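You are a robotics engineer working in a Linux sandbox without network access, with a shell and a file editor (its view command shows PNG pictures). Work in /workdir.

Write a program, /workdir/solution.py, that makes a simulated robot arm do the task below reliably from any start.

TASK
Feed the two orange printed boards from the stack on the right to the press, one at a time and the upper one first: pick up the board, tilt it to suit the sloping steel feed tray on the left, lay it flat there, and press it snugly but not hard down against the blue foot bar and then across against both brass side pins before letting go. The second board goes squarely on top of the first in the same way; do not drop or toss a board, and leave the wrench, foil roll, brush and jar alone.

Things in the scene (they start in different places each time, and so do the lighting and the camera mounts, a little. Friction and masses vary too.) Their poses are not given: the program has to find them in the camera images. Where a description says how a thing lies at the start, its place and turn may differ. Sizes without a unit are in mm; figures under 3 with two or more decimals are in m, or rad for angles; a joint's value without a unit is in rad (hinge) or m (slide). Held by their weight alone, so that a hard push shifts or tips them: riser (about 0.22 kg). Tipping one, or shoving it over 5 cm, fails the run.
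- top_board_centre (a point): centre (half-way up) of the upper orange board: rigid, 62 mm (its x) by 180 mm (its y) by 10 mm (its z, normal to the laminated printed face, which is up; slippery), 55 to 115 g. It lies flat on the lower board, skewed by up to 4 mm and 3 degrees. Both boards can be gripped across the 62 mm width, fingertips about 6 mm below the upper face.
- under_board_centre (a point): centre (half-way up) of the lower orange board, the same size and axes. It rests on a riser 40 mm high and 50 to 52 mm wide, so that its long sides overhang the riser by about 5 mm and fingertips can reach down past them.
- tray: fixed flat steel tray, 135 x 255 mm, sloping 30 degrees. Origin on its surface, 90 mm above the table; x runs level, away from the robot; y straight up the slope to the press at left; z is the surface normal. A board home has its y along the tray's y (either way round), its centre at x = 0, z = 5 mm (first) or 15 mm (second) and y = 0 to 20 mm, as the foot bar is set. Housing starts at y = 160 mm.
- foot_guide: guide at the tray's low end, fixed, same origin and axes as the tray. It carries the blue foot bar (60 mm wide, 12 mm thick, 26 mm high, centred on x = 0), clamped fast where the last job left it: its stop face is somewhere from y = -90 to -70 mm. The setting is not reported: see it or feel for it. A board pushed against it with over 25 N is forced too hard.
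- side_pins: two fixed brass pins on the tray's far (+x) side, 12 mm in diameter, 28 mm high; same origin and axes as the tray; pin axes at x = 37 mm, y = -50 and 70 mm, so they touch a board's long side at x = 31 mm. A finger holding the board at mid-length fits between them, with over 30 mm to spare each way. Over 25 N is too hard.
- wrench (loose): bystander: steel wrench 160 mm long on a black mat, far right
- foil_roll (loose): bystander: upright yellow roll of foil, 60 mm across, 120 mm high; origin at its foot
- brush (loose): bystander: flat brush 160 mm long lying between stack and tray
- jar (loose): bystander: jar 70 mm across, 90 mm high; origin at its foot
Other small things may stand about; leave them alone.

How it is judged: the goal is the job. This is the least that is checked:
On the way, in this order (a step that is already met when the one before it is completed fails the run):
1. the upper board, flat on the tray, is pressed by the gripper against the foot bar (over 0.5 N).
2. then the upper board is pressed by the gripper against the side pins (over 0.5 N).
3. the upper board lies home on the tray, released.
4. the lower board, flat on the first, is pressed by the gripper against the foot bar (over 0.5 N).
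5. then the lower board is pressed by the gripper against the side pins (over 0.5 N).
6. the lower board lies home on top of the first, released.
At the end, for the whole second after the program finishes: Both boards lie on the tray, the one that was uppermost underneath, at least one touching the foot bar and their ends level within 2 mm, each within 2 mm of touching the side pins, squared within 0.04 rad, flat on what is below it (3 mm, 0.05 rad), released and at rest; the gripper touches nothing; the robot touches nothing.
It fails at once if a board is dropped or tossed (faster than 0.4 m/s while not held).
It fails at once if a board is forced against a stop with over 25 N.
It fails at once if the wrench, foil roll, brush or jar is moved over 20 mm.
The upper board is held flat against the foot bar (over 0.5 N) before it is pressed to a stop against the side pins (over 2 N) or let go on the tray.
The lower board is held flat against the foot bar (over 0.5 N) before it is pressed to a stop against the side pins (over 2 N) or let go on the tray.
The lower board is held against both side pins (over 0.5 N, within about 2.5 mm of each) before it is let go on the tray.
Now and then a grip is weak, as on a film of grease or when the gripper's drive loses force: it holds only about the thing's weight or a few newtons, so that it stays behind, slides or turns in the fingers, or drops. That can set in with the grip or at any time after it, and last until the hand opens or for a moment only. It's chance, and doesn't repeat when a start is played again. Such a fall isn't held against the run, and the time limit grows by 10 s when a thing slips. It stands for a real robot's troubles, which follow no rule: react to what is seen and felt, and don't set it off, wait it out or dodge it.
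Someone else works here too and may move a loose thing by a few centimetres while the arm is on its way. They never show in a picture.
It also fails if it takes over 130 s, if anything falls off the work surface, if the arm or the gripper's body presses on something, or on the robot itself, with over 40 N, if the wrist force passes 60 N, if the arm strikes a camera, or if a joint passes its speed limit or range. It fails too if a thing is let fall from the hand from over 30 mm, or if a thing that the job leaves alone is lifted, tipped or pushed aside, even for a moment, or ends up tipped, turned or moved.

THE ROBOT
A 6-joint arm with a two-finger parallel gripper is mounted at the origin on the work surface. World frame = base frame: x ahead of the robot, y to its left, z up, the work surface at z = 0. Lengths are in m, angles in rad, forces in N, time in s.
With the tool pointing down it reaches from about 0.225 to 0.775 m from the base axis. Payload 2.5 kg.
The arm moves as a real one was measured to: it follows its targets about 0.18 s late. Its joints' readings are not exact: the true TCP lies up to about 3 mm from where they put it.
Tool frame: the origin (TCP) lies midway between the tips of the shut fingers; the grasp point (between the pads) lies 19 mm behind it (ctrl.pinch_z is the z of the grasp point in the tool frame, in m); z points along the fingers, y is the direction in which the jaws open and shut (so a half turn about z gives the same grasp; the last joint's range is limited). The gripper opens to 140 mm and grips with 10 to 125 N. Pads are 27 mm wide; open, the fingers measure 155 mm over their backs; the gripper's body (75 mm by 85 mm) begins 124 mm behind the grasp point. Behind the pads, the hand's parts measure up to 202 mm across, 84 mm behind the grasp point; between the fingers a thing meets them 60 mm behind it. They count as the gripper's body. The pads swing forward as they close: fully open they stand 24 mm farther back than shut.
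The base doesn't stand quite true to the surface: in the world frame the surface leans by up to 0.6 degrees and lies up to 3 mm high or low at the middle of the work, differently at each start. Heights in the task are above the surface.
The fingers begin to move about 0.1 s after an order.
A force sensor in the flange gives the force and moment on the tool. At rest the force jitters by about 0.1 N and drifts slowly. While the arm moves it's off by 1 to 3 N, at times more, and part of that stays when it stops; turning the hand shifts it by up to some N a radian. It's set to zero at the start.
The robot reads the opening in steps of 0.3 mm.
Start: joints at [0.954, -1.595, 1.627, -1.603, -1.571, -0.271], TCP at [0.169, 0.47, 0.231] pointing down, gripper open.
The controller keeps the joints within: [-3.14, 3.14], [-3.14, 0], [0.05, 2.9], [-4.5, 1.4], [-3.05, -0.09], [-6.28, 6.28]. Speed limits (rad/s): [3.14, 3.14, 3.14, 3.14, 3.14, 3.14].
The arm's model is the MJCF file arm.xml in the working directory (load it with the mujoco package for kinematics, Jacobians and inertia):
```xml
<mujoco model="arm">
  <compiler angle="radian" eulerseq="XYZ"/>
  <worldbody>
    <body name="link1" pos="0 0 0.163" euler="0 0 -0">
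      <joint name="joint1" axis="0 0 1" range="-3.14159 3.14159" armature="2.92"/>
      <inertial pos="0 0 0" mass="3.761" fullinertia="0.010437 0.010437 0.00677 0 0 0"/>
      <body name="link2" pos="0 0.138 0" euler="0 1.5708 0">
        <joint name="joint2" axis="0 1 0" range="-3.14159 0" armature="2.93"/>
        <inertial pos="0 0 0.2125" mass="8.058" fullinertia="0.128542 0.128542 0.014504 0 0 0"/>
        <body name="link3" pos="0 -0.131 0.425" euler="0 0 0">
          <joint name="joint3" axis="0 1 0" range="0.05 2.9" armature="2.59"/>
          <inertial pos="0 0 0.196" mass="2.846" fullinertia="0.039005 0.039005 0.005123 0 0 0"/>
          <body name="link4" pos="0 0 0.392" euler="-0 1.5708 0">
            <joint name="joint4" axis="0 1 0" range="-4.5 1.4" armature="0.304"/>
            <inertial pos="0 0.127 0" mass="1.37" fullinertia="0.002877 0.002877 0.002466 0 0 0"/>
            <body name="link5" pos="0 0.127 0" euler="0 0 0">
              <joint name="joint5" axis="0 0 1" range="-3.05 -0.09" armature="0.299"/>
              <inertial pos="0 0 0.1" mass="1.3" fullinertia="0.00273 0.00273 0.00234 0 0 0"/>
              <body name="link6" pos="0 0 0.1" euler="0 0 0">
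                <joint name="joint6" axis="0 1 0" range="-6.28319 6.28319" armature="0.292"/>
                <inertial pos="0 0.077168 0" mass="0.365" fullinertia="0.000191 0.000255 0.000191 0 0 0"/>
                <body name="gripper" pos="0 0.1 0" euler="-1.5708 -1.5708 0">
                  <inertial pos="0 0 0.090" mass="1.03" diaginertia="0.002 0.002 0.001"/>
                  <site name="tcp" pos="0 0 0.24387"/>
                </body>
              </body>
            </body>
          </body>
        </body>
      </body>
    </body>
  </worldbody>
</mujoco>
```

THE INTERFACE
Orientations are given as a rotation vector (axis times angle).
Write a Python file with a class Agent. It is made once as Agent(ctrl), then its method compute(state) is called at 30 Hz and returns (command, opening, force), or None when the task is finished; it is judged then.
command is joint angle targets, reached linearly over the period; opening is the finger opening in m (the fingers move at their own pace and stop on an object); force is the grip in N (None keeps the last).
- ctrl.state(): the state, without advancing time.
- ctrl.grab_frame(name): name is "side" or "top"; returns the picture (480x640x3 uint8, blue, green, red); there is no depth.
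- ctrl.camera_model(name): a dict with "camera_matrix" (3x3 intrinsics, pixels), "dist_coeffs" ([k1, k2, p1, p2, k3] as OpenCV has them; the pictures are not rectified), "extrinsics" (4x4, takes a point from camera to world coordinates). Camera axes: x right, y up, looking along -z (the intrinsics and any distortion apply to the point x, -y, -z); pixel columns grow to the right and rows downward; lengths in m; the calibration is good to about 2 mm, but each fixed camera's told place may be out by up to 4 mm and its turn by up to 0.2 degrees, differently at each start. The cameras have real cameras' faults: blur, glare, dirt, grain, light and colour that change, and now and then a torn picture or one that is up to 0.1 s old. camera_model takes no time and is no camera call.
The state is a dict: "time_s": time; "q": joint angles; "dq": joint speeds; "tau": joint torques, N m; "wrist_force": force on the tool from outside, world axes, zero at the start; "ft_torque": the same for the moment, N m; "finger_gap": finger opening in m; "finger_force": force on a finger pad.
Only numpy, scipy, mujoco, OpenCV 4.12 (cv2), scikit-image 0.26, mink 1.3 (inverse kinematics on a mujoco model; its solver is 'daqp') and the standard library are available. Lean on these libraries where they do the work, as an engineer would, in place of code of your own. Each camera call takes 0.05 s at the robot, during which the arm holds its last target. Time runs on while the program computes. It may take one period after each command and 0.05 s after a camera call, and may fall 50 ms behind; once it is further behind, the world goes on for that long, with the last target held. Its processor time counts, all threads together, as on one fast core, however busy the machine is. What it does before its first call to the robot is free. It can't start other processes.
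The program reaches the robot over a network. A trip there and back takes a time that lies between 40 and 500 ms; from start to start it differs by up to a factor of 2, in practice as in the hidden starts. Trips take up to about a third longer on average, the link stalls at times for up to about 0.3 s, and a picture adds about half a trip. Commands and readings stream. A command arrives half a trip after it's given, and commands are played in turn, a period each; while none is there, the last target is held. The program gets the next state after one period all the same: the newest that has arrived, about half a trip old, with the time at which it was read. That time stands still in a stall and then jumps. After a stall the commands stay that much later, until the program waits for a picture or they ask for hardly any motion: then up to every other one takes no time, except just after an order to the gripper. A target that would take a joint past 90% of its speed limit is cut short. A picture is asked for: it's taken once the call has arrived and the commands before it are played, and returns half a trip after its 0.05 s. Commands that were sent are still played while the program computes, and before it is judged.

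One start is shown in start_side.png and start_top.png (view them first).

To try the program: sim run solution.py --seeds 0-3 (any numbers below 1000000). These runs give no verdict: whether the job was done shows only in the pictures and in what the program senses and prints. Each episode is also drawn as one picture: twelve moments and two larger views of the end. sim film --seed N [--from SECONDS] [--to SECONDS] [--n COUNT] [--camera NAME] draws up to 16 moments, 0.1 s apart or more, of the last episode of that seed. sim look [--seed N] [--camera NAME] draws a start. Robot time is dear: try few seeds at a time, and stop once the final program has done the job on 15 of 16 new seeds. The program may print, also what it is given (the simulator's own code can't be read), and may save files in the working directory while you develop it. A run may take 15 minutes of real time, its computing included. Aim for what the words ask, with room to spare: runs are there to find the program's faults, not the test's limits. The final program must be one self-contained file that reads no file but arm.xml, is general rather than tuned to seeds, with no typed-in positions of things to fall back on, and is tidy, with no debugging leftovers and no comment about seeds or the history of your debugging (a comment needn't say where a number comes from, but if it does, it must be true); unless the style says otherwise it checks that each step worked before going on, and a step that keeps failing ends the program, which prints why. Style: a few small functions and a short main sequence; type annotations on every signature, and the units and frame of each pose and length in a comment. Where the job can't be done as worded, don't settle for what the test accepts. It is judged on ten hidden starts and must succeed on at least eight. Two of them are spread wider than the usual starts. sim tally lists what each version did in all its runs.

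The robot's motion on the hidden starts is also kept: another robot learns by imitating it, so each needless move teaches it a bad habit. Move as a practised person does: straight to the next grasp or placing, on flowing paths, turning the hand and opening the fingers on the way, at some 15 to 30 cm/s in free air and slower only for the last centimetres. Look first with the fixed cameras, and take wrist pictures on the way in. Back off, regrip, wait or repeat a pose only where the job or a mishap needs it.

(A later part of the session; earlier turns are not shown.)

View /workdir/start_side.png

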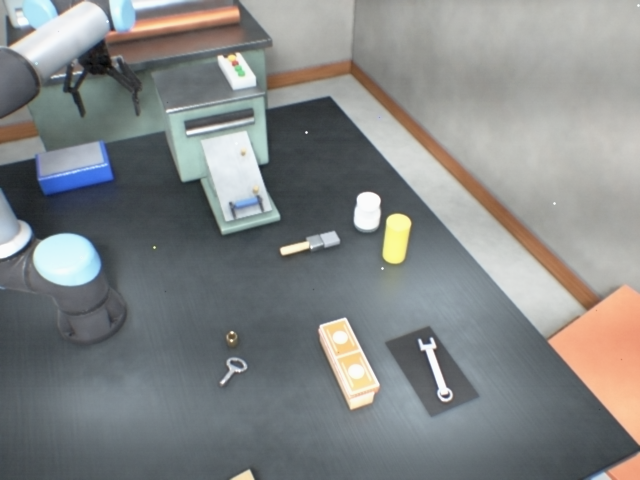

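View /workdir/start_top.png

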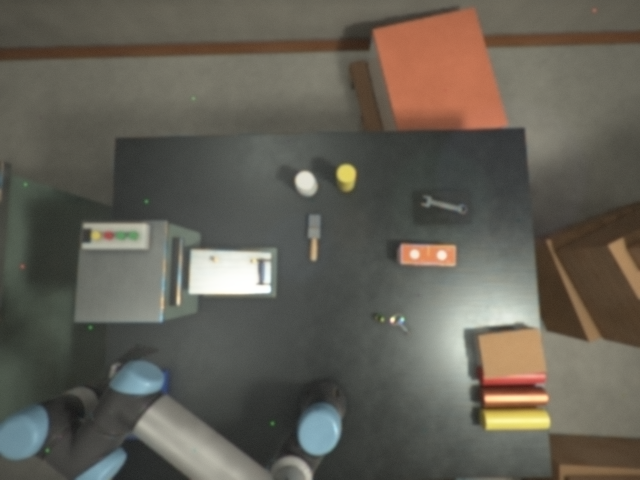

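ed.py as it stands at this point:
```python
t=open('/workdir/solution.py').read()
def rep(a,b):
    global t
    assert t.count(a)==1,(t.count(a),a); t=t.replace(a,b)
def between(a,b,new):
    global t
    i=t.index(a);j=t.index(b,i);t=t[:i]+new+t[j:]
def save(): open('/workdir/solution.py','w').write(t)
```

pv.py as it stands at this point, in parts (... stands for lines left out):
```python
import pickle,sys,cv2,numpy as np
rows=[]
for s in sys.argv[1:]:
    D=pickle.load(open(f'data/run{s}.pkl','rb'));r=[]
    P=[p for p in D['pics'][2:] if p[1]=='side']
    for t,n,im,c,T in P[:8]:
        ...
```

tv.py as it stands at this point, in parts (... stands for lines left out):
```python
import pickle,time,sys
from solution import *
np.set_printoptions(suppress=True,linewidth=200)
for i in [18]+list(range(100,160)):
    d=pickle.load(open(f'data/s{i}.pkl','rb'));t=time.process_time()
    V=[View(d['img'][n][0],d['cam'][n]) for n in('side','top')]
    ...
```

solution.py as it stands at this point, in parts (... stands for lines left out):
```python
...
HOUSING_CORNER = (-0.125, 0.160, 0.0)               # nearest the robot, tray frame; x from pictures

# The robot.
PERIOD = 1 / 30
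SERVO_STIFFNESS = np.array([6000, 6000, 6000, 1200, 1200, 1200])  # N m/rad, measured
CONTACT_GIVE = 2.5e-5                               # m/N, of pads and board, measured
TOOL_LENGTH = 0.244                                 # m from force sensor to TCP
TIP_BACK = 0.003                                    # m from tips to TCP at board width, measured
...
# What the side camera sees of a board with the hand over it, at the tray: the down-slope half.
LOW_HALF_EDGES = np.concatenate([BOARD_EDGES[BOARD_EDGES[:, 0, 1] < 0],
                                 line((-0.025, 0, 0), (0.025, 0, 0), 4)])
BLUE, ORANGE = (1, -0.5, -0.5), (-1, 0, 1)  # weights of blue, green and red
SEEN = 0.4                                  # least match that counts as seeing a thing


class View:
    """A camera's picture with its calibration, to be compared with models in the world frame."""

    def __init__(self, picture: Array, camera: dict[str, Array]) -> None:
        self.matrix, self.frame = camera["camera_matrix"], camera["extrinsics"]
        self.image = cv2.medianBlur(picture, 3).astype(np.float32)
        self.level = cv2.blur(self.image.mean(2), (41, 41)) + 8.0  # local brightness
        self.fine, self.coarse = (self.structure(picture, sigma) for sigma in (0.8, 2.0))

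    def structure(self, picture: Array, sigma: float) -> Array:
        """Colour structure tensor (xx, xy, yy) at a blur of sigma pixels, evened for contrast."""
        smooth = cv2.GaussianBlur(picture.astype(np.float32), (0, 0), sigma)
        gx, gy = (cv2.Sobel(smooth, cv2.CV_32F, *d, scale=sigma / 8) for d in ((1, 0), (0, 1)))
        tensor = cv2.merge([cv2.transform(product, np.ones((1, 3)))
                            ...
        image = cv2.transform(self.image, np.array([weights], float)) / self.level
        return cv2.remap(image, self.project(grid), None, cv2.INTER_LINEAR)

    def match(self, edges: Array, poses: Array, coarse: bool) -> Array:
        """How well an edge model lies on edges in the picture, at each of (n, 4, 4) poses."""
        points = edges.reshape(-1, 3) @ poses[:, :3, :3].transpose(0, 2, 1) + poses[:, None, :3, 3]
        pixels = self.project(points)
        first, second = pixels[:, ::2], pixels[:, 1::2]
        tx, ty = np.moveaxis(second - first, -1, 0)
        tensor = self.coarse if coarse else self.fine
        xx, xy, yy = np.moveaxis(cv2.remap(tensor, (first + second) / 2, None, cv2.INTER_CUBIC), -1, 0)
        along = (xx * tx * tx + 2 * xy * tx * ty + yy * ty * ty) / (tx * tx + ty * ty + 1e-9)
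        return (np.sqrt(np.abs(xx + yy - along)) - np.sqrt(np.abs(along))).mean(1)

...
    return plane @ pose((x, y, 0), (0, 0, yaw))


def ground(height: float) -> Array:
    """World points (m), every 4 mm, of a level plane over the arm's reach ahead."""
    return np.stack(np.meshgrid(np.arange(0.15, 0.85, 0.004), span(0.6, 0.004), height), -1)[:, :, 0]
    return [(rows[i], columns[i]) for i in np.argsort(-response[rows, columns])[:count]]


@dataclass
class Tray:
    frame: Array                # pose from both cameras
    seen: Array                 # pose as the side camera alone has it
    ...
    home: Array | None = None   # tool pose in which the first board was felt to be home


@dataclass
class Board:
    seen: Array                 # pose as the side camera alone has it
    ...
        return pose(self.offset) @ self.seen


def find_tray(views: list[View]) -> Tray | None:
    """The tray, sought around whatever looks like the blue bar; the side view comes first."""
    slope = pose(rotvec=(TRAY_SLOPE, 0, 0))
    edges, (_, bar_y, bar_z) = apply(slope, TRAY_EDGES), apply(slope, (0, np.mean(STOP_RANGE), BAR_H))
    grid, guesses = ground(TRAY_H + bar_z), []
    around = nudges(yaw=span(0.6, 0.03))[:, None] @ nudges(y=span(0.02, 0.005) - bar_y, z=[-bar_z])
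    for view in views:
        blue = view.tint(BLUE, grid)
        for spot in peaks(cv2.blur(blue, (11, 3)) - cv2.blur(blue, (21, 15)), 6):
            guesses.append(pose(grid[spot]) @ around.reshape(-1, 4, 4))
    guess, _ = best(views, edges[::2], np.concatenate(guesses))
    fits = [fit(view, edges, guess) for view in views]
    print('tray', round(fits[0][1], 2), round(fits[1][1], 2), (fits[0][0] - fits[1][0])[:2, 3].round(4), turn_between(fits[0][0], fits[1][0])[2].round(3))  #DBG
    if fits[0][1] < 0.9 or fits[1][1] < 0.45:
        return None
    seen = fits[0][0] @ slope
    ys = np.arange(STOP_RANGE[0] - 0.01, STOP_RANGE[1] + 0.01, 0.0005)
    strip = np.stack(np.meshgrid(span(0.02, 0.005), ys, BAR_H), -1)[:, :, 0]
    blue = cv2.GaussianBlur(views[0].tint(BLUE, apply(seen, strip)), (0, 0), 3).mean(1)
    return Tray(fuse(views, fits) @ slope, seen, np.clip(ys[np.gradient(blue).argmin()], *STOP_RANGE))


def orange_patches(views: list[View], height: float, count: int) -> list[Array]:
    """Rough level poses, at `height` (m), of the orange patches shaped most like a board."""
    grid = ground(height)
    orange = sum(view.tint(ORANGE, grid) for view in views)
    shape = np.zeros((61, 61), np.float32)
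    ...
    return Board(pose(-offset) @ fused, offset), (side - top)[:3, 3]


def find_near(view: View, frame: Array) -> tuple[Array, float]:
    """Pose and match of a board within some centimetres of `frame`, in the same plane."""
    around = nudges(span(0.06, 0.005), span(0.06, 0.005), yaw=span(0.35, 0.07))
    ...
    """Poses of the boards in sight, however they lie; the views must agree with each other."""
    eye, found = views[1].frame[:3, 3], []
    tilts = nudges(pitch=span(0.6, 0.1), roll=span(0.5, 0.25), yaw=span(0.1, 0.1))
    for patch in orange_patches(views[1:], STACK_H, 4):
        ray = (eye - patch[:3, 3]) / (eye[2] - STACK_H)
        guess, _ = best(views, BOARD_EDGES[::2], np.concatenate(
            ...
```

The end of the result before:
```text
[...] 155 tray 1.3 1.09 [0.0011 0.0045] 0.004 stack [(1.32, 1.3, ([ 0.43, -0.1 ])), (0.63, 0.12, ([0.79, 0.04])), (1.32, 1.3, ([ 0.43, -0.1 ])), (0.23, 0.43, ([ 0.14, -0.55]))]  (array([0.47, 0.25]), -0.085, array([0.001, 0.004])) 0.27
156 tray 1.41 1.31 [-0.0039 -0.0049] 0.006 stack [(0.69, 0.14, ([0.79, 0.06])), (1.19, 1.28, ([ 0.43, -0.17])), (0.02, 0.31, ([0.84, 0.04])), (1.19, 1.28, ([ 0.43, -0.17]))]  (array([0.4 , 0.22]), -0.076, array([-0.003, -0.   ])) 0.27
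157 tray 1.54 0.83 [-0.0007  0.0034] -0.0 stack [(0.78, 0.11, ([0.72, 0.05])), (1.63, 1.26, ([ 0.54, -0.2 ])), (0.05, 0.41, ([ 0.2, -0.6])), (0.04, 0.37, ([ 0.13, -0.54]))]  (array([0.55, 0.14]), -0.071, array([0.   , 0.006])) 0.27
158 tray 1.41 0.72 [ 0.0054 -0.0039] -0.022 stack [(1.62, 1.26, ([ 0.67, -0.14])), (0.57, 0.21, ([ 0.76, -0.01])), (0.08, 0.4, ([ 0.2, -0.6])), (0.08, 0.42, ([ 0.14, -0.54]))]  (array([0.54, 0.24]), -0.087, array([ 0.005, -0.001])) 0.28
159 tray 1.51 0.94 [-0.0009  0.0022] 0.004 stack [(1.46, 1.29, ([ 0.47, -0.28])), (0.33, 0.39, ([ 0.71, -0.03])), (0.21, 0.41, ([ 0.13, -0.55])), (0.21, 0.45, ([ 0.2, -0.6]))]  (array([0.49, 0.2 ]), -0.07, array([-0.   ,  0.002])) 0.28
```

```bash
cd /workdir; python - <<'E'
import pickle,cv2,numpy as np
R=[]
for i in (102,147,154,110,104,153):
    d=pickle.load(open(f'data/s{i}.pkl','rb'));R.append(np.vstack([d['img']['side'][0][20:420,150:480],d['img']['top'][0][120:340,150:480]]))
cv2.imwrite('pics/z1.png',np.vstack([np.hstack(R[:3]),np.hstack(R[3:])]))
E
```

View /workdir/pics/z1.png

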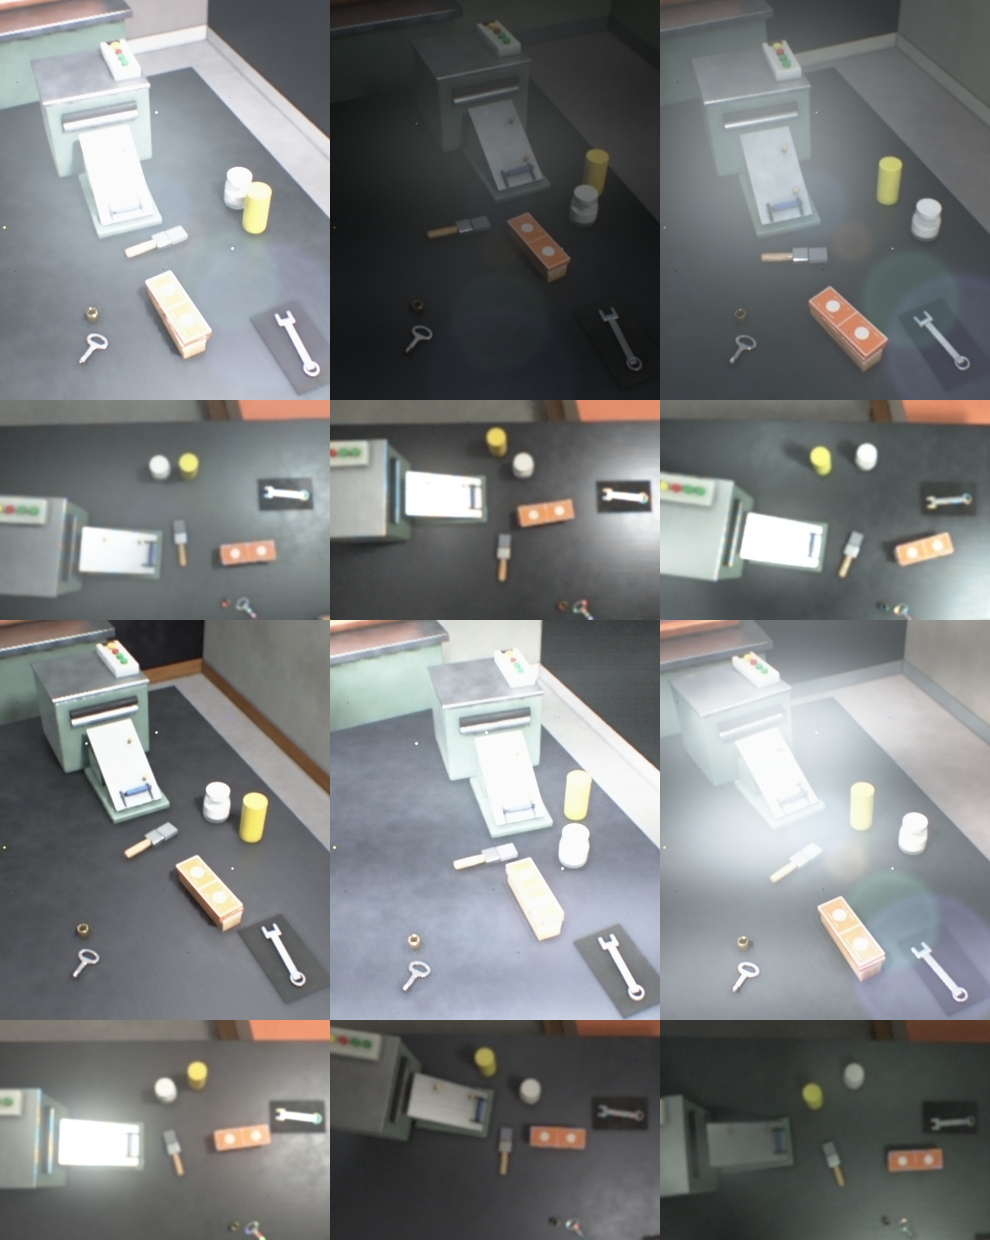

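```bash
cd /workdir; cat > e5.py <<'E'
from ed import *
between('BLUE, ORANGE =','\n\nclass View','''SEEN = 0.4  # least match that counts as seeing a thing
''')
between('        self.image = cv2.medianBlur','        self.fine,','''        self.image = picture.astype(np.float32)
        self.level = cv2.blur(self.image.mean(2), (41, 41)) + 8.0  # local brightness
''')
rep("self.structure(picture, sigma) for","self.structure(sigma) for")
rep("def structure(self, picture: Array, sigma: float)","def structure(self, sigma: float)")
rep("cv2.GaussianBlur(picture.astype(np.float32), (0, 0), sigma)","cv2.GaussianBlur(self.image, (0, 0), sigma)")
between('    def tint(','    def match(','''    def blueness(self, grid: Array) -> Array:
        """Blue beyond green and red on a grid of world points (m)."""
        return cv2.remap(self.image, self.project(grid), None, cv2.INTER_LINEAR) @ (1, -0.5, -0.5)

''')
rep('''        tensor = self.coarse if coarse else self.fine
        xx, xy, yy = np.moveaxis(cv2.remap(tensor, (first + second) / 2, None, cv2.INTER_CUBIC), -1, 0)
''','''        tensor, order = (self.coarse, cv2.INTER_LINEAR) if coarse else (self.fine, cv2.INTER_CUBIC)
        xx, xy, yy = cv2.split(cv2.remap(tensor, (first + second) / 2, None, order))
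''')
between('def ground(','@dataclass\nclass Tray','''def scan(view: View, edges: Array, height: float, ys: Array, yaws: Array, count: int) -> list[Array]:
    """The `count` distinct level poses that match best, at `height` and world `ys` (m) in reach."""
    xs = np.arange(*REACH, ys[1] - ys[0])
    places = nudges(xs, ys, [height])
    scores = np.array([view.match(edges, places @ pose(rotvec=(0, 0, yaw)), True) for yaw in yaws])
    top = scores.max(0).reshape(len(xs), len(ys))
    peaks = np.flatnonzero(top == cv2.dilate(top, np.ones((5, 5))))
    peaks = peaks[np.argsort(-top.flat[peaks])[:count]]
    return [places[i] @ pose(rotvec=(0, 0, yaws[scores[:, i].argmax()])) for i in peaks]


def locate(views: list[View], edges: Array, height: float, ys: Array) -> list[tuple[Array, float]]:
    """Each view's level pose and match of a thing that runs roughly along y; empty if unseen."""
    around, found = nudges(span(0.012, 0.004), span(0.016, 0.004), yaw=span(0.05, 0.05)), []
    for view in views:
        for guess in scan(view, edges[::3], height, ys, span(0.56, 0.08), 3):
            found.append([fit(v, edges, best([v], edges[::2], guess @ around)[0]) for v in views])
    fits = max(found, key=lambda pair: pair[0][1] + pair[1][1])
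    print('locate', [(round(a[1], 2), round(b[1], 2)) for a, b in found], (fits[0][0] - fits[1][0])[:2, 3].round(3))  #DBG
    scores = [score for _, score in fits]
    return fits if min(scores) > SEEN and sum(scores) > 1.15 else []


''')
between('def find_tray(','def find_near','''def find_tray(views: list[View]) -> Tray | None:
    """The tray, on the robot's left; the side view comes first."""
    slope = pose(rotvec=(TRAY_SLOPE, 0, 0))
    fits = locate(views, apply(slope, TRAY_EDGES), TRAY_H, np.arange(-0.08, 0.5, 0.01))
    if not fits:
        return None
    seen = fits[0][0] @ slope
    ys = np.arange(STOP_RANGE[0] - 0.01, STOP_RANGE[1] + 0.01, 0.0005)
    strip = np.stack(np.meshgrid(span(0.02, 0.002), ys, BAR_H), -1)[:, :, 0]
    blue = cv2.GaussianBlur(views[0].blueness(apply(seen, strip)), (0, 0), 3).mean(1)
    stop = np.clip(ys[np.gradient(blue).argmin()], *STOP_RANGE)  # where the bar's top face ends
    return Tray(fuse(views, fits) @ slope, seen, float(stop))


def find_stack(views: list[View]) -> tuple[Board, Array] | None:
    """The upper board, and the shift (m, world) that makes the top view agree with the side one."""
    fits = locate(views, BOARD_EDGES, STACK_H, np.arange(-0.52, 0.08, 0.009))
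    if not fits:
        return None
    (side, _), (top, _), fused = *fits, fuse(views, fits)
    offset = (fused - side)[:3, 3]
    return Board(pose(-offset) @ fused, offset), (side - top)[:3, 3]


''')
rep("for patch in orange_patches(views[1:], STACK_H, 4):","for patch in scan(views[1], BOARD_EDGES[::3], STACK_H, span(0.5, 0.009), span(1.55, 0.1), 5):")
rep("PERIOD = 1 / 30\n","PERIOD = 1 / 30\nREACH = (0.28, 0.80)                                # m, world x over which things are sought\n")
save()
E
python e5.py; sed -i 's/for i in \[18\]/for i in list(range(16))+[18]/; s/np.set_print/import sys\nnp.set_print/' tv.py; python tv.py; cat > tb.py <<'E'
import pickle,time
from solution import *
np.set_printoptions(suppress=True,linewidth=200)
for s in (11,16,17,19,20,21):
    P=pickle.load(open(f'data/run{s}.pkl','rb'))['pics']
    for i in [k for k,p in enumerate(P) if p[1]=='top'][1:]:
        t=time.process_time();print(s);find_boards([View(p[2],p[3]) for p in P[i-1:i+1]]);print(time.process_time()-t)
E
python tb.py
```

```text
0 locate [(1.44, 0.84), (0.96, 0.67), (1.09, 0.55), (1.44, 0.84), (0.96, 0.67), (0.96, 0.54)] [ 0.005 -0.011] locate [(1.61, 1.28), (0.72, 0.39), (0.71, 0.17), (1.61, 1.28), (0.68, 0.56), (0.66, 0.51)] [ 0.004 -0.009]  (array([0.44, 0.27]), -0.083, array([ 0.004, -0.009])) 0.75
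1 locate [(1.49, 0.8), (1.21, 0.71), (0.92, 0.68), (0.05, 0.66), (1.49, 0.8), (-0.01, 0.74)] [-0.007 -0.001] locate [(1.49, 1.2), (0.75, 0.13), (0.73, 0.5), (1.49, 1.2), (0.27, 0.44), (0.66, 0.5)] [-0.005 -0.001]  (array([0.58, 0.16]), -0.07, array([-0.005, -0.001])) 0.71
2 locate [(1.36, 0.93), (0.9, 0.79), (1.36, 0.76), (0.9, 0.79), (1.36, 0.93), (0.5, 0.54)] [0.003 0.004] locate [(1.58, 1.27), (0.83, 1.27), (0.77, 0.55), (1.58, 1.27), (0.63, 0.54), (0.1, 0.45)] [0.003 0.003]  (array([0.54, 0.23]), -0.077, array([0.003, 0.003])) 0.7
3 locate [(1.38, 0.79), (1.02, 0.67), (0.94, 0.72), (0.11, 0.94), (-0.01, 0.61), (1.02, 0.67)] [-0.001 -0.004] locate [(1.3, 1.13), (0.52, 0.23), (0.58, 0.34), (1.3, 1.13), (0.6, 0.52), (0.44, 0.5)] [-0.002 -0.002]  (array([0.56, 0.12]), -0.073, array([-0.002, -0.002])) 0.7
4 locate [(1.54, 1.04), (1.1, 0.8), (0.69, 0.48), (1.54, 1.04), (1.1, 0.8), (0.22, 0.74)] [-0.003 -0.003] locate [(1.54, 1.24), (0.7, 0.55), (0.63, 1.24), (1.54, 1.24), (0.32, 0.49), (0.64, 0.48)] [-0.001 -0.003]  (array([0.66, 0.15]), -0.07, array([-0.001, -0.003])) 0.71
5 locate [(1.3, 0.9), (1.03, 0.84), (0.79, 0.79), (-0.1, 0.71), (1.3, 0.9), (0.79, 0.79)] [-0.001  0.004] locate [(0.85, 1.31), (0.58, 0.6), (0.69, 0.11), (0.85, 1.31), (0.56, 0.61), (0.39, 0.35)] [-0.001 -0.001]  (array([0.54, 0.17]), -0.074, array([-0.001, -0.001])) 0.71
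6 locate [(1.34, 1.05), (1.04, 0.96), (0.9, 0.84), (1.34, 1.05), (0.9, 0.84), (0.62, 0.46)] [0.005 0.006] locate [(1.04, 1.21), (0.55, 1.21), (0.53, 0.54), (1.04, 1.21), (0.43, 0.53), (0.35, 0.54)] [0.006 0.006]  (array([0.5, 0.3]), -0.072, array([0.006, 0.006])) 0.71
7 locate [(1.38, 1.0), (0.88, 0.72), (1.02, 0.64), (1.38, 1.0), (0.88, 0.72), (0.15, 0.4)] [0.    0.006] locate [(1.42, 1.19), (0.72, 1.19), (0.64, 0.39), (1.42, 1.19), (0.42, 0.49), (0.34, 0.46)] [-0.003  0.002]  (array([0.64, 0.18]), -0.072, array([-0.003,  0.002])) 0.71
8 locate [(1.38, 1.06), (1.15, 0.97), (0.87, 0.76), (1.38, 1.07), (0.96, 0.89), (0.01, 0.85)] [-0.002 -0.006] locate [(0.93, 1.26), (0.67, 0.28), (0.45, 0.52), (0.93, 1.26), (0.51, 0.55), (0.35, 0.41)] [-0.001 -0.   ]  (array([0.65, 0.17]), -0.083, array([-0.001, -0.   ])) 0.7
9 locate [(1.55, 0.87), (1.08, 0.8), (0.83, 0.29), (1.55, 0.87), (1.08, 0.8), (-0.0, 0.61)] [-0.013 -0.002] locate [(1.49, 0.88), (0.63, 0.24), (0.57, 0.37), (1.49, 0.88), (0.78, 0.49), (0.57, 0.45)] [-0.009  0.003]  (array([0.7 , 0.11]), -0.078, array([-0.009,  0.003])) 0.72
10 locate [(1.49, 1.0), (0.88, 0.75), (1.11, 0.9), (1.49, 1.0), (1.27, 0.75), (0.29, 0.41)] [-0.007  0.006] locate [(1.66, 1.27), (0.67, 0.13), (0.53, 0.42), (1.66, 1.27), (1.66, 0.58), (0.73, 0.53)] [-0.004  0.004]  (array([0.57, 0.23]), -0.078, array([-0.004,  0.004])) 0.72
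11 locate [(1.56, 1.18), (1.17, 0.97), (1.13, 0.82), (1.56, 1.18), (1.13, 0.82), (0.99, 0.57)] [ 0.004 -0.   ] locate [(1.28, 1.0), (0.6, 0.43), (0.7, 0.14), (1.28, 1.0), (0.59, 0.51), (0.6, 0.43)] [0.006 0.001]  (array([0.44, 0.31]), -0.073, array([0.006, 0.001])) 0.72
12 locate [(1.54, 0.83), (1.16, 0.69), (1.0, 0.52), (1.54, 0.83), (1.15, 0.47), (0.48, 0.51)] [ 0.    -0.003] locate [(1.43, 1.08), (0.81, 1.08), (0.68, 0.2), (1.43, 1.08), (0.7, 0.53), (0.25, 0.43)] [-0.001  0.001]  (array([0.54, 0.25]), -0.071, array([-0.001,  0.001])) 0.72
13 locate [(1.53, 0.85), (0.98, 0.63), (0.45, 0.2), (1.0, 0.81), (1.53, 0.85), (-0.05, 0.78)] [-0.008 -0.006] locate [(1.67, 1.29), (0.81, 0.62), (0.98, 0.51), (1.67, 1.29), (0.48, 0.53), (0.75, 0.54)] [-0.008 -0.004]  (array([0.55, 0.16]), -0.078, array([-0.008, -0.004])) 0.7
14 locate [(1.38, 1.21), (0.82, 0.8), (0.91, 1.21), (1.38, 1.21), (0.91, 0.8), (0.08, 0.89)] [-0.001 -0.009] locate [(1.15, 1.28), (0.66, 1.28), (0.59, 0.42), (1.15, 1.28), (0.42, 0.62), (0.3, 0.42)] [ 0.    -0.005]  (array([0.51, 0.13]), -0.074, array([ 0.   , -0.005])) 0.72
15 locate [(1.49, 1.2), (1.18, 1.04), (0.93, 0.96), (1.49, 1.2), (1.09, 0.96), (-0.01, 0.7)] [-0.004 -0.006] locate [(1.45, 1.22), (0.78, 0.5), (0.67, 0.53), (1.45, 1.22), (0.25, 0.58), (0.18, 0.56)] [-0.004 -0.005]  (array([0.51, 0.18]), -0.079, array([-0.004, -0.005])) 0.72
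18 locate [(1.01, 0.81), (0.85, 0.74), (0.69, 0.58), (1.01, 0.81), (0.07, 0.78), (0.69, 0.58)] [-0.     0.005] locate [(0.62, 0.18), (0.6, 0.68), (0.45, 0.34), (0.6, 0.68), (0.4, 0.51), (0.46, 0.41)] [-0.001  0.002]  (array([0.45, 0.17]), -0.079, array([-0.001,  0.002])) 0.73
100 locate [(1.36, 1.09), (1.08, 1.0), (0.82, 0.9), (1.36, 1.09), (0.82, 0.9), (0.82, 0.67)] [-0.005 -0.003] locate [(1.44, 1.28), (0.72, 0.15), (0.74, 0.57), (1.44, 1.28), (0.3, 0.6), (0.74, 0.57)] [-0.002  0.002]  (array([0.58, 0.31]), -0.081, array([-0.002,  0.002])) 0.72
101 locate [(1.58, 1.15), (1.16, 0.84), (1.14, 1.04), (1.58, 1.15), (0.19, 0.88), (1.16, 0.84)] [-0.001 -0.007] locate [(1.6, 1.28), (0.73, 0.22), (0.6, 0.22), (1.6, 1.28), (0.75, 0.54), (0.23, 0.43)] [-0.001 -0.004]  (array([0.58, 0.11]), -0.079, array([-0.001, -0.004])) 0.74
102 locate [(0.88, 1.16), (0.88, 0.84), (0.64, 0.88), (0.88, 1.16), (0.64, 0.88), (0.18, 0.83)] [-0.005 -0.013] locate [(0.87, 1.28), (0.59, 0.54), (0.56, 0.19), (0.87, 1.28), (0.55, 0.63), (0.29, 0.56)] [-0.004 -0.011]  (array([0.46, 0.14]), -0.09, array([-0.004, -0.011])) 0.72
103 locate [(1.3, 0.93), (1.09, 0.78), (0.63, 0.44), (1.3, 0.93), (0.93, 0.79), (0.76, 0.67)] [-0.01 -0.  ] locate [(1.43, 1.23), (0.74, 1.23), (0.51, 0.29), (1.43, 1.23), (0.63, 0.5), (0.39, 0.44)] [-0.006 -0.003]  (array([0.47, 0.28]), -0.089, array([-0.006, -0.003])) 0.74
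104 locate [(0.86, 1.23), (0.59, 1.05), (0.79, 1.04), (0.86, 1.23), (0.14, 0.74), (-0.07, 0.62)] [-0.002 -0.003] locate [(0.56, 0.33), (0.54, 0.48), (0.39, 0.21), (0.64, 1.31), (0.5, 0.54), (0.37, 0.61)] [0.    0.001]  (array([0.67, 0.15]), -0.09, array([0.   , 0.001])) 0.75
105 locate [(1.35, 1.01), (1.3, 0.77), (0.8, 0.75), (1.35, 1.01), (1.35, 0.77), (0.8, 0.75)] [-0.004 -0.004] locate [(0.79, 1.18), (0.57, 0.35), (0.52, 0.39), (0.78, 1.18), (0.42, 0.56), (0.33, 0.49)] [-0.005 -0.006]  (array([0.6 , 0.21]), -0.084, array([-0.005, -0.006])) 0.74
106 locate [(1.49, 1.03), (1.49, 1.02), (0.97, 0.75), (1.49, 1.03), (0.98, 0.75), (0.46, 0.46)] [-0.001 -0.004] locate [(1.43, 1.22), (0.73, 1.22), (0.96, 0.53), (1.43, 1.22), (0.66, 0.49), (0.27, 0.43)] [-0.001 -0.002]  (array([0.48, 0.21]), -0.08, array([-0.001, -0.002])) 0.73
107 locate [(1.49, 1.12), (0.99, 0.72), (0.82, 0.59), (1.49, 1.12), (0.23, 0.93), (0.99, 0.72)] [-0.008 -0.003] locate [(1.64, 1.07), (0.62, 0.13), (0.6, 0.2), (1.64, 1.07), (0.75, 0.55), (0.36, 0.43)] [-0.004  0.   ]  (array([0.54, 0.14]), -0.086, array([-0.004,  0.   ])) 0.74
108 locate [(1.47, 0.94), (1.19, 0.78), (0.94, 0.67), (1.47, 0.94), (0.94, 0.67), (0.85, 0.49)] [0.005 0.009] locate [(1.66, 1.29), (0.78, 1.29), (0.63, 0.33), (1.66, 1.29), (0.78, 0.55), (0.48, 0.41)] [0.004 0.004]  (array([0.49, 0.18]), -0.073, array([0.004, 0.004])) 0.75
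109 locate [(1.44, 1.07), (1.11, 0.91), (0.92, 0.78), (1.44, 1.07), (1.44, 0.78), (0.4, 0.5)] [0.001 0.007] locate [(1.03, 1.18), (0.66, 0.19), (0.48, 1.18), (1.03, 1.18), (1.03, 0.58), (0.48, 0.49)] [0.002 0.014]  (array([0.44, 0.33]), -0.072, array([0.002, 0.014])) 0.76
110 locate [(1.5, 0.84), (1.16, 0.68), (1.1, 0.75), (1.5, 0.84), (1.1, 0.75), (1.17, 0.54)] [ 0.001 -0.005] locate [(1.2, 1.22), (0.64, 0.56), (0.68, 0.49), (1.2, 1.22), (0.64, 0.56), (0.39, 0.54)] [0.006 0.001]  (array([0.55, 0.23]), -0.074, array([0.006, 0.001])) 0.77
111 locate [(1.38, 1.17), (0.8, 0.76), (0.8, 0.59), (1.38, 1.17), (1.38, 0.96), (0.23, 0.81)] [0.003 0.012] locate [(0.99, 1.27), (0.68, 0.29), (0.43, 0.14), (0.99, 1.27), (0.43, 0.52), (0.27, 0.37)] [0.007 0.011]  (array([0.43, 0.16]), -0.088, array([0.007, 0.011])) 0.73
112 locate [(1.47, 1.07), (0.95, 0.88), (0.81, 0.38), (1.47, 1.07), (-0.07, 0.85), (1.13, 0.72)] [-0.    -0.014] locate [(1.68, 1.24), (0.75, 1.24), (0.58, 0.24), (1.68, 1.24), (0.43, 0.42), (1.68, 0.54)] [ 0.    -0.009]  (array([0.58, 0.18]), -0.078, array([ 0.   , -0.009])) 0.73
113 locate [(1.56, 1.08), (0.99, 0.74), (1.13, 0.69), (1.56, 1.08), (1.08, 0.89), (0.21, 0.45)] [-0.007  0.001] locate [(1.46, 1.15), (0.67, 0.52), (0.64, 0.52), (1.46, 1.15), (0.29, 0.61), (0.64, 0.52)] [-0.005  0.001]  (array([0.58, 0.23]), -0.076, array([-0.005,  0.001])) 0.71
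114 locate [(0.97, 0.69), (0.52, 0.21), (0.87, 0.69), (1.17, 0.88), (0.11, 0.75), (0.08, 0.61)] [0.    0.006] locate [(1.14, 1.2), (0.78, 0.52), (0.56, 0.33), (1.14, 1.2), (0.42, 0.53), (0.4, 0.54)] [0.001 0.006]  (array([0.68, 0.07]), -0.09, array([0.001, 0.006])) 0.74
115 locate [(1.42, 1.02), (0.87, 0.84), (1.23, 0.91), (1.42, 1.02), (0.95, 0.84), (0.87, 0.72)] [ 0.003 -0.008] locate [(1.42, 1.27), (0.74, 0.59), (0.71, 0.29), (1.42, 1.27), (0.7, 0.56), (0.59, 0.51)] [ 0.007 -0.006]  (array([0.55, 0.27]), -0.08, array([ 0.007, -0.006])) 0.71
116 locate [(1.44, 0.93), (1.21, 0.82), (0.93, 0.74), (1.44, 0.93), (0.93, 0.74), (1.02, 0.73)] [0.007 0.005] locate [(1.47, 1.15), (0.77, 0.55), (0.6, 0.3), (1.47, 1.15), (0.77, 0.55), (0.52, 0.33)] [0.007 0.001]  (array([0.57, 0.25]), -0.071, array([0.007, 0.001])) 0.71
117 locate [(1.45, 1.23), (1.13, 0.98), (1.16, 1.0), (1.45, 1.23), (1.13, 0.98), (0.5, 0.47)] [ 0.005 -0.002] locate [(1.32, 1.25), (0.76, 0.54), (0.55, 0.35), (1.32, 1.25), (0.68, 0.53), (0.3, 0.58)] [ 0.004 -0.004]  (array([0.54, 0.25]), -0.075, array([ 0.004, -0.004])) 0.7
118 locate [(1.41, 0.83), (0.89, 0.64), (0.89, 0.71), (1.41, 0.83), (-0.09, 0.69), (0.89, 0.71)] [ 0.006 -0.001] locate [(1.42, 1.21), (0.65, 0.58), (0.71, 0.15), (1.42, 1.21), (0.38, 0.49), (0.65, 0.58)] [ 0.006 -0.004]  (array([0.59, 0.16]), -0.076, array([ 0.006, -0.004])) 0.7
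119 locate [(1.42, 1.2), (0.83, 0.89), (0.51, 0.17), (1.42, 1.2), (1.02, 0.89), (0.42, 0.37)] [0.003 0.   ] locate [(1.02, 1.12), (0.59, 0.52), (0.66, 0.2), (1.02, 1.12), (0.48, 0.52), (0.4, 0.53)] [0.003 0.   ]  (array([0.62, 0.27]), -0.082, array([0.003, 0.   ])) 0.72
120 locate [(1.49, 0.99), (1.15, 0.52), (0.84, 0.39), (1.49, 0.99), (0.21, 0.89), (0.95, 0.73)] [-0.006 -0.007] locate [(1.08, 1.2), (0.67, 0.22), (0.63, 0.54), (1.08, 1.2), (0.2, 0.49), (0.64, 0.54)] [-0.002 -0.001]  (array([0.49, 0.12]), -0.082, array([-0.002, -0.001])) 0.72
121 locate [(1.45, 1.05), (0.98, 0.73), (1.23, 0.84), (1.45, 1.05), (0.98, 0.73), (0.26, 0.36)] [0.004 0.01 ] locate [(1.51, 1.23), (0.7, 1.23), (0.69, 0.36), (1.51, 1.23), (0.7, 0.58), (1.51, 0.52)] [0.004 0.007]  (array([0.66, 0.27]), -0.077, array([0.004, 0.007])) 0.72
122 locate [(1.51, 0.79), (1.03, 0.66), (1.05, 0.66), (0.09, 0.92), (0.03, 0.69), (1.03, 0.66)] [ 0.007 -0.004] locate [(1.23, 1.25), (0.64, 0.32), (0.78, 0.44), (1.23, 1.25), (0.3, 0.42), (0.52, 0.5)] [ 0.007 -0.003]  (array([0.61, 0.16]), -0.073, array([ 0.007, -0.003])) 0.72
123 locate [(1.46, 0.89), (1.01, 0.67), (0.99, 0.58), (1.46, 0.89), (1.01, 0.73), (1.0, 0.67)] [ 0.002 -0.002] locate [(1.35, 1.24), (0.53, 0.26), (0.55, 0.3), (1.35, 1.24), (0.7, 0.51), (0.37, 0.4)] [-0.001 -0.003]  (array([0.64, 0.27]), -0.076, array([-0.001, -0.003])) 0.72
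124 locate [(1.45, 1.11), (1.13, 1.0), (0.63, 0.49), (1.45, 1.11), (1.07, 0.76), (0.2, 0.89)] [-0.011 -0.001] locate [(1.13, 1.17), (0.61, 1.17), (0.59, 0.19), (1.13, 1.17), (0.24, 0.66), (0.55, 0.57)] [-0.011  0.002]  (array([0.49, 0.17]), -0.084, array([-0.011,  0.002])) 0.7
125 locate [(1.52, 0.89), (0.97, 0.67), (1.0, 0.64), (1.52, 0.89), (1.34, 0.64), (0.97, 0.67)] [0.001 0.001] locate [(1.58, 1.23), (0.73, 0.67), (0.71, 0.13), (1.58, 1.23), (0.73, 0.67), (0.59, 0.39)] [0.    0.002]  (array([0.54, 0.32]), -0.08, array([0.   , 0.002])) 0.71
126 locate [(1.52, 1.12), (0.95, 0.78), (1.05, 0.87), (1.53, 1.12), (1.05, 0.78), (0.57, 0.5)] [-0.003 -0.005] locate [(1.57, 1.11), (0.62, 0.31), (0.67, 0.46), (1.57, 1.11), (0.37, 0.58), (0.73, 0.56)] [-0.001  0.001]  (array([0.45, 0.29]), -0.071, array([-0.001,  0.001])) 0.69
127 locate [(1.26, 1.13), (1.16, 1.12), (0.97, 0.71), (1.26, 1.13), (1.16, 0.71), (0.2, 0.52)] [-0.002 -0.   ] locate [(1.44, 1.25), (0.72, 0.2), (0.62, 0.38), (1.44, 1.25), (0.45, 0.54), (0.48, 0.53)] [-0.003 -0.   ]  (array([0.53, 0.2 ]), -0.09, array([-0.003, -0.   ])) 0.69
128 locate [(1.51, 1.01), (1.16, 0.86), (0.75, 0.39), (1.51, 1.01), (0.16, 0.94), (0.99, 0.7)] [-0.004 -0.006] locate [(1.13, 1.27), (0.65, 0.55), (0.52, 0.28), (1.13, 1.27), (0.55, 0.54), (0.49, 0.49)] [-0.002 -0.003]  (array([0.6 , 0.13]), -0.086, array([-0.002, -0.003])) 0.69
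129 locate [(1.51, 1.04), (1.14, 0.98), (1.16, 0.77), (1.51, 1.04), (1.16, 0.77), (0.58, 0.4)] [0.005 0.001] locate [(1.44, 1.28), (0.66, 1.28), (0.61, 0.27), (1.44, 1.28), (0.3, 0.45), (0.65, 0.54)] [0.002 0.001]  (array([0.45, 0.29]), -0.07, array([0.002, 0.001])) 0.68
130 locate [(1.44, 0.92), (1.15, 0.79), (0.93, 0.59), (1.44, 0.92), (0.92, 0.79), (1.15, 0.54)] [-0.001 -0.008] locate [(1.56, 1.18), (0.68, 0.58), (0.57, 0.31), (1.56, 1.18), (0.64, 0.59), (0.72, 0.54)] [-0.    -0.005]  (array([0.63, 0.19]), -0.088, array([-0.   , -0.005])) 0.69
131 locate [(1.55, 1.12), (1.13, 0.91), (1.01, 0.92), (1.55, 1.12), (1.13, 0.92), (1.13, 0.66)] [ 0.002 -0.002] locate [(1.45, 1.1), (0.62, 0.16), (0.72, 0.52), (1.45, 1.1), (0.45, 0.46), (0.26, 0.44)] [0.002 0.   ]  (array([0.47, 0.26]), -0.077, array([0.002, 0.   ])) 0.7
132 locate [(1.4, 0.93), (0.94, 0.69), (0.49, 0.13), (1.4, 0.93), (1.03, 0.76), (0.51, 0.4)] [-0.004  0.005] locate [(1.57, 1.22), (0.56, 0.14), (0.54, 0.39), (1.57, 1.22), (0.51, 0.4), (0.43, 0.53)] [-0.003  0.008]  (array([0.51, 0.25]), -0.084, array([-0.003,  0.008])) 0.69
133 locate [(1.47, 1.02), (1.0, 0.76), (0.84, 0.55), (1.47, 1.02), (1.0, 0.76), (0.48, 0.56)] [-0.004 -0.019] locate [(1.65, 1.26), (0.79, 0.59), (0.55, 0.21), (1.65, 1.26), (0.71, 0.58), (0.51, 0.56)] [-0.004 -0.012]  (array([0.54, 0.28]), -0.071, array([-0.004, -0.012])) 0.7
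134 locate [(1.45, 1.36), (1.05, 0.7), (1.06, 0.97), (1.45, 1.36), (1.14, 1.03), (0.43, 0.48)] [0.008 0.001] locate [(1.53, 1.28), (0.8, 0.5), (0.8, 0.55), (1.52, 1.28), (0.8, 0.5), (0.31, 0.57)] [ 0.006 -0.001]  (array([0.59, 0.25]), -0.078, array([ 0.006, -0.001])) 0.7
135 locate [(1.59, 0.82), (1.17, 0.77), (1.01, 0.69), (1.59, 0.82), (1.16, 0.69), (-0.06, 0.6)] [0.003 0.005] locate [(1.65, 1.29), (0.78, 1.29), (0.82, 0.56), (1.65, 1.29), (0.78, 0.56), (0.14, 0.39)] [0.002 0.01 ]  (array([0.55, 0.13]), -0.076, array([0.002, 0.01 ])) 0.7
136 locate [(1.35, 0.98), (1.35, 0.98), (0.96, 0.58), (0.24, 0.84), (1.35, 0.98), (0.75, 0.71)] [ 0.001 -0.002] locate [(0.69, 1.11), (0.52, 0.56), (0.51, 0.53), (0.69, 1.11), (0.35, 0.54), (0.52, 0.56)] [ 0.001 -0.002]  (array([0.6 , 0.08]), -0.086, array([ 0.001, -0.002])) 0.71
137 locate [(1.48, 1.11), (1.01, 1.11), (1.21, 0.99), (1.48, 1.11), (1.01, 0.92), (0.85, 0.77)] [ 0.005 -0.01 ] locate [(1.61, 1.26), (0.77, 0.55), (0.82, 1.26), (1.61, 1.26), (0.82, 0.53), (0.48, 0.4)] [ 0.005 -0.007]  (array([0.56, 0.28]), -0.09, array([ 0.005, -0.007])) 0.7
138 locate [(1.23, 0.89), (0.92, 0.65), (0.56, 0.1), (1.23, 0.89), (0.92, 0.65), (0.3, 0.28)] [-0.008 -0.006] locate [(0.65, 0.27), (0.56, 0.36), (0.46, 0.33), (0.59, 1.18), (0.45, 0.54), (0.47, 0.39)] [-0.008 -0.005]  (array([0.56, 0.32]), -0.072, array([-0.008, -0.005])) 0.71
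139 locate [(1.43, 0.99), (1.43, 0.82), (0.92, 0.67), (0.19, 0.89), (1.43, 0.99), (0.92, 0.67)] [-0.005 -0.004] locate [(1.43, 1.27), (0.79, 0.55), (0.74, 0.41), (1.43, 1.27), (0.65, 0.59), (0.46, 0.38)] [-0.006 -0.   ]  (array([0.65, 0.14]), -0.088, array([-0.006, -0.   ])) 0.72
140 locate [(1.54, 0.91), (0.95, 0.71), (0.93, 0.55), (1.54, 0.91), (0.94, 0.71), (1.14, 0.64)] [ 0.005 -0.002] locate [(1.21, 1.2), (0.63, 1.2), (0.53, 0.37), (1.2, 1.2), (0.66, 0.55), (0.27, 0.5)] [ 0.002 -0.001]  (array([0.47, 0.21]), -0.074, array([ 0.002, -0.001])) 0.65
141 locate [(1.5, 1.19), (0.95, 0.87), (1.14, 0.94), (1.5, 1.19), (1.49, 0.94), (0.95, 0.67)] [ 0.002 -0.007] locate [(1.39, 1.21), (0.75, 0.5), (0.74, 0.07), (1.39, 1.21), (0.75, 0.5), (0.12, 0.38)] [ 0.001 -0.004]  (array([0.49, 0.29]), -0.07, array([ 0.001, -0.004])) 0.65
142 locate [(1.46, 1.05), (1.0, 0.76), (0.98, 0.71), (1.46, 1.05), (1.0, 0.76), (1.12, 0.74)] [-0.002 -0.   ] locate [(1.59, 1.3), (0.85, 0.53), (0.8, 0.48), (1.59, 1.3), (0.2, 0.58), (0.66, 0.49)] [-0. -0.]  (array([0.61, 0.22]), -0.071, array([-0., -0.])) 0.66
143 locate [(1.18, 1.32), (1.13, 1.01), (0.98, 1.0), (1.18, 1.32), (0.98, 1.0), (0.52, 0.5)] [-0.005 -0.006] locate [(0.89, 1.29), (0.66, 0.23), (0.57, 0.62), (0.89, 1.29), (0.89, 0.62), (0.59, 0.58)] [-0.004 -0.004]  (array([0.62, 0.25]), -0.083, array([-0.004, -0.004])) 0.68
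144 locate [(1.57, 0.86), (0.99, 0.68), (0.56, 0.37), (1.57, 0.86), (0.99, 0.68), (0.32, 0.74)] [0.008 0.003] locate [(1.57, 1.24), (0.74, 0.56), (0.59, 0.15), (1.57, 1.24), (0.74, 0.56), (0.43, 0.44)] [0.008 0.002]  (array([0.54, 0.06]), -0.075, array([0.008, 0.002])) 0.66
145 locate [(1.6, 0.75), (1.18, 0.7), (0.92, 0.59), (0.37, 0.87), (0.04, 0.69), (1.6, 0.75)] [-0.002 -0.   ] locate [(1.44, 1.31), (0.55, 0.3), (0.41, 0.34), (1.44, 1.31), (0.57, 0.5), (0.32, 0.46)] [0.    0.002]  (array([0.46, 0.14]), -0.07, array([0.   , 0.002])) 0.66
146 locate [(1.51, 0.89), (1.05, 0.67), (0.68, 0.48), (1.51, 0.89), (-0.02, 0.78), (0.2, 0.93)] [-0.006 -0.01 ] locate [(1.61, 1.16), (0.55, 0.17), (0.68, 0.53), (1.6, 1.16), (0.4, 0.54), (0.63, 0.51)] [-0.007 -0.005]  (array([0.52, 0.13]), -0.079, array([-0.007, -0.005])) 0.66
147 locate [(1.49, 1.09), (1.14, 0.82), (1.02, 0.55), (1.49, 1.09), (1.14, 0.82), (0.54, 0.58)] [0.002 0.007] locate [(1.56, 1.28), (0.77, 1.28), (0.63, 0.4), (1.56, 1.28), (0.27, 0.63), (0.77, 0.59)] [0.001 0.007]  (array([0.65, 0.19]), -0.073, array([0.001, 0.007])) 0.65
148 locate [(1.46, 1.18), (1.15, 1.03), (0.9, 0.75), (1.46, 1.18), (1.46, 0.95), (0.51, 0.45)] [0.    0.003] locate [(1.1, 1.23), (0.64, 0.21), (0.54, 0.45), (1.1, 1.23), (0.38, 0.58), (0.4, 0.61)] [-0.001  0.   ]  (array([0.45, 0.22]), -0.089, array([-0.001,  0.   ])) 0.63
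149 locate [(1.56, 1.28), (1.15, 0.99), (1.16, 0.99), (1.56, 1.28), (1.15, 0.99), (0.26, 0.86)] [-0.001 -0.002] locate [(1.53, 1.3), (0.64, 0.23), (0.59, 0.46), (1.53, 1.3), (0.71, 0.59), (0.28, 0.61)] [-0.001 -0.004]  (array([0.45, 0.16]), -0.084, array([-0.001, -0.004])) 0.65
150 locate [(1.51, 0.96), (1.03, 0.68), (1.08, 0.53), (1.51, 0.96), (1.05, 0.77), (1.03, 0.68)] [-0.002 -0.002] locate [(1.12, 1.19), (0.57, 0.36), (0.59, 0.45), (1.12, 1.19), (0.59, 0.45), (0.5, 0.48)] [0.002 0.002]  (array([0.53, 0.2 ]), -0.08, array([0.002, 0.002])) 0.66
151 locate [(1.47, 0.5), (1.1, 0.5), (1.45, 0.44), (0.93, 0.59), (1.47, 0.5), (1.47, 0.44)] [-0.    -0.012] locate [(1.46, 1.23), (0.65, 0.55), (0.68, 0.59), (1.46, 1.23), (0.63, 0.56), (0.66, 0.55)] [-0.001 -0.006]  (array([0.66, 0.23]), -0.086, array([-0.001, -0.006])) 0.65
152 locate [(1.33, 1.18), (1.16, 1.07), (0.92, 0.76), (1.33, 1.18), (0.92, 1.01), (0.6, 0.48)] [ 0.003 -0.003] locate [(1.2, 1.23), (0.72, 0.54), (0.64, 0.56), (1.2, 1.23), (0.46, 0.64), (0.64, 0.56)] [0.004 0.   ]  (array([0.64, 0.19]), -0.09, array([0.004, 0.   ])) 0.65
153 locate [(0.87, 1.04), (0.62, 0.88), (0.46, 0.3), (0.87, 1.04), (0.64, 0.88), (0.62, 0.73)] [-0.003 -0.011] locate [(1.25, 1.28), (0.58, 0.2), (0.48, 0.15), (1.25, 1.28), (0.2, 0.57), (0.58, 0.52)] [-0.001 -0.009]  (array([0.55, 0.26]), -0.078, array([-0.001, -0.009])) 0.67
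154 locate [(1.4, 0.83), (0.98, 0.78), (0.96, 0.69), (1.4, 0.84), (-0.01, 0.86), (0.05, 0.73)] [ 0.003 -0.013] locate [(1.65, 1.12), (0.62, 0.22), (0.74, 0.41), (1.65, 1.12), (1.65, 0.49), (0.18, 0.42)] [ 0.007 -0.01 ]  (array([0.5 , 0.12]), -0.076, array([ 0.007, -0.01 ])) 0.69
155 locate [(1.3, 1.09), (1.17, 0.99), (0.77, 0.69), (1.3, 1.09), (1.3, 0.93), (0.77, 0.69)] [0.001 0.005] locate [(1.32, 1.3), (0.75, 1.3), (0.61, 0.52), (1.32, 1.3), (0.42, 0.51), (0.61, 0.53)] [0.001 0.004]  (array([0.47, 0.25]), -0.085, array([0.001, 0.004])) 0.69
156 locate [(1.41, 1.31), (0.94, 1.02), (1.02, 0.91), (1.41, 1.31), (0.94, 1.02), (1.02, 0.87)] [-0.004 -0.005] locate [(1.19, 1.28), (0.68, 0.61), (0.69, 0.23), (1.19, 1.28), (0.66, 0.57), (0.45, 0.57)] [-0.003 -0.   ]  (array([0.4 , 0.22]), -0.076, array([-0.003, -0.   ])) 0.67
157 locate [(1.54, 0.83), (0.93, 0.68), (1.0, 0.5), (0.27, 1.02), (0.0, 0.78), (1.54, 0.83)] [-0.001  0.003] locate [(1.63, 1.25), (0.78, 0.5), (0.78, 0.15), (1.63, 1.26), (0.72, 0.52), (0.76, 0.5)] [0.    0.006]  (array([0.55, 0.14]), -0.07, array([0.   , 0.006])) 0.67
158 locate [(1.41, 0.72), (1.08, 0.52), (0.9, 0.53), (1.41, 0.72), (0.94, 0.67), (1.3, 0.58)] [ 0.005 -0.004] locate [(1.62, 1.26), (0.76, 0.6), (0.72, 0.18), (1.62, 1.26), (0.76, 0.6), (0.71, 0.52)] [ 0.005 -0.001]  (array([0.54, 0.24]), -0.087, array([ 0.005, -0.001])) 0.67
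159 locate [(1.51, 0.94), (1.5, 0.9), (1.04, 0.76), (1.51, 0.94), (1.04, 0.76), (1.13, 0.56)] [-0.001  0.002] locate [(1.46, 1.29), (0.74, 1.29), (0.62, 0.18), (1.46, 1.29), (0.45, 0.6), (0.21, 0.46)] [-0.     0.002]  (array([0.49, 0.2 ]), -0.07, array([-0.   ,  0.002])) 0.68
11
boards [ 0.478 -0.261  0.052] [-0.06 -0.01  1.  ] 1.03
boards [0.347 0.391 0.072] [0.03 0.58 0.81] 0.83
boards [0.506 0.381 0.053] [ 0.63 -0.26  0.73] 0.49
boards [ 0.467 -0.284  0.086] [-0.03  0.04  1.  ] 0.99
boards [0.352 0.398 0.134] [0.03 0.55 0.84] 0.93
1.210225314
16
boards [ 0.417 -0.171  0.009] [-0.13 -0.03  0.99] 1.16
boards [ 0.448 -0.358  0.027] [-0.35 -0.04  0.94] 0.78
boards [ 0.43  -0.261  0.019] [-0.25  0.08  0.96] 0.63
boards [0.616 0.507 0.012] [0.03 0.55 0.83] 0.85
boards [ 0.415 -0.139  0.01 ] [-0.13  0.33  0.94] 0.64
1.085299333
16
boards [ 0.43  -0.171  0.009] [-0.12 -0.02  0.99] 1.22
boards [ 0.448 -0.359  0.028] [-0.33 -0.05  0.94] 0.78
boards [ 0.435 -0.261  0.018] [-0.19  0.14  0.97] 0.71
boards [0.618 0.506 0.012] [0.03 0.55 0.83] 0.81
boards [ 0.433 -0.207  0.003] [-0.19  0.47  0.86] 0.58
1.0892381509999995
17
boards [0.586 0.131 0.105] [-0.14 -0.48  0.87] 1.33
boards [ 0.439 -0.192  0.038] [ 0.19 -0.04  0.98] 0.88
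boards [ 0.522 -0.152  0.012] [-0.04 -0.03  1.  ] 0.86
boards [0.55  0.308 0.129] [0.03 0.56 0.83] 0.71
boards [ 0.434 -0.12   0.033] [0.18 0.12 0.98] 0.51
1.1676904300000004
19
boards [ 0.586 -0.191  0.05 ] [-0.13 -0.01  0.99] 1.3
boards [ 0.558 -0.038  0.04 ] [-0.07  0.31  0.95] 1.18
boards [ 0.631 -0.42   0.005] [-0.31  0.04  0.95] 0.53
boards [0.543 0.319 0.145] [0.09 0.56 0.83] 0.79
boards [0.509 0.328 0.148] [0.18 0.52 0.83] 0.69
1.0620020610000003
20
boards [ 0.598 -0.095  0.023] [-0.06 -0.25  0.97] 1.33
boards [ 0.541 -0.203  0.113] [0.43 0.6  0.68] 1.0
boards [0.594 0.138 0.098] [-0.04 -0.48  0.88] 1.22
boards [0.565 0.297 0.138] [0.1  0.54 0.83] 0.58
boards [0.738 0.48  0.128] [0.01 0.52 0.85] 1.11
1.056999393
21
boards [0.487 0.061 0.019] [-0.05 -0.1   0.99] 1.33
boards [ 0.555 -0.201  0.051] [-0.06  0.01  1.  ] 1.39
boards [ 0.56  -0.168  0.065] [0.04 0.44 0.9 ] 0.76
boards [0.509 0.142 0.003] [0.09 0.44 0.89] 0.64
boards [0.476 0.026 0.054] [-0.04 -0.07  1.  ] 1.02
1.16766946
```

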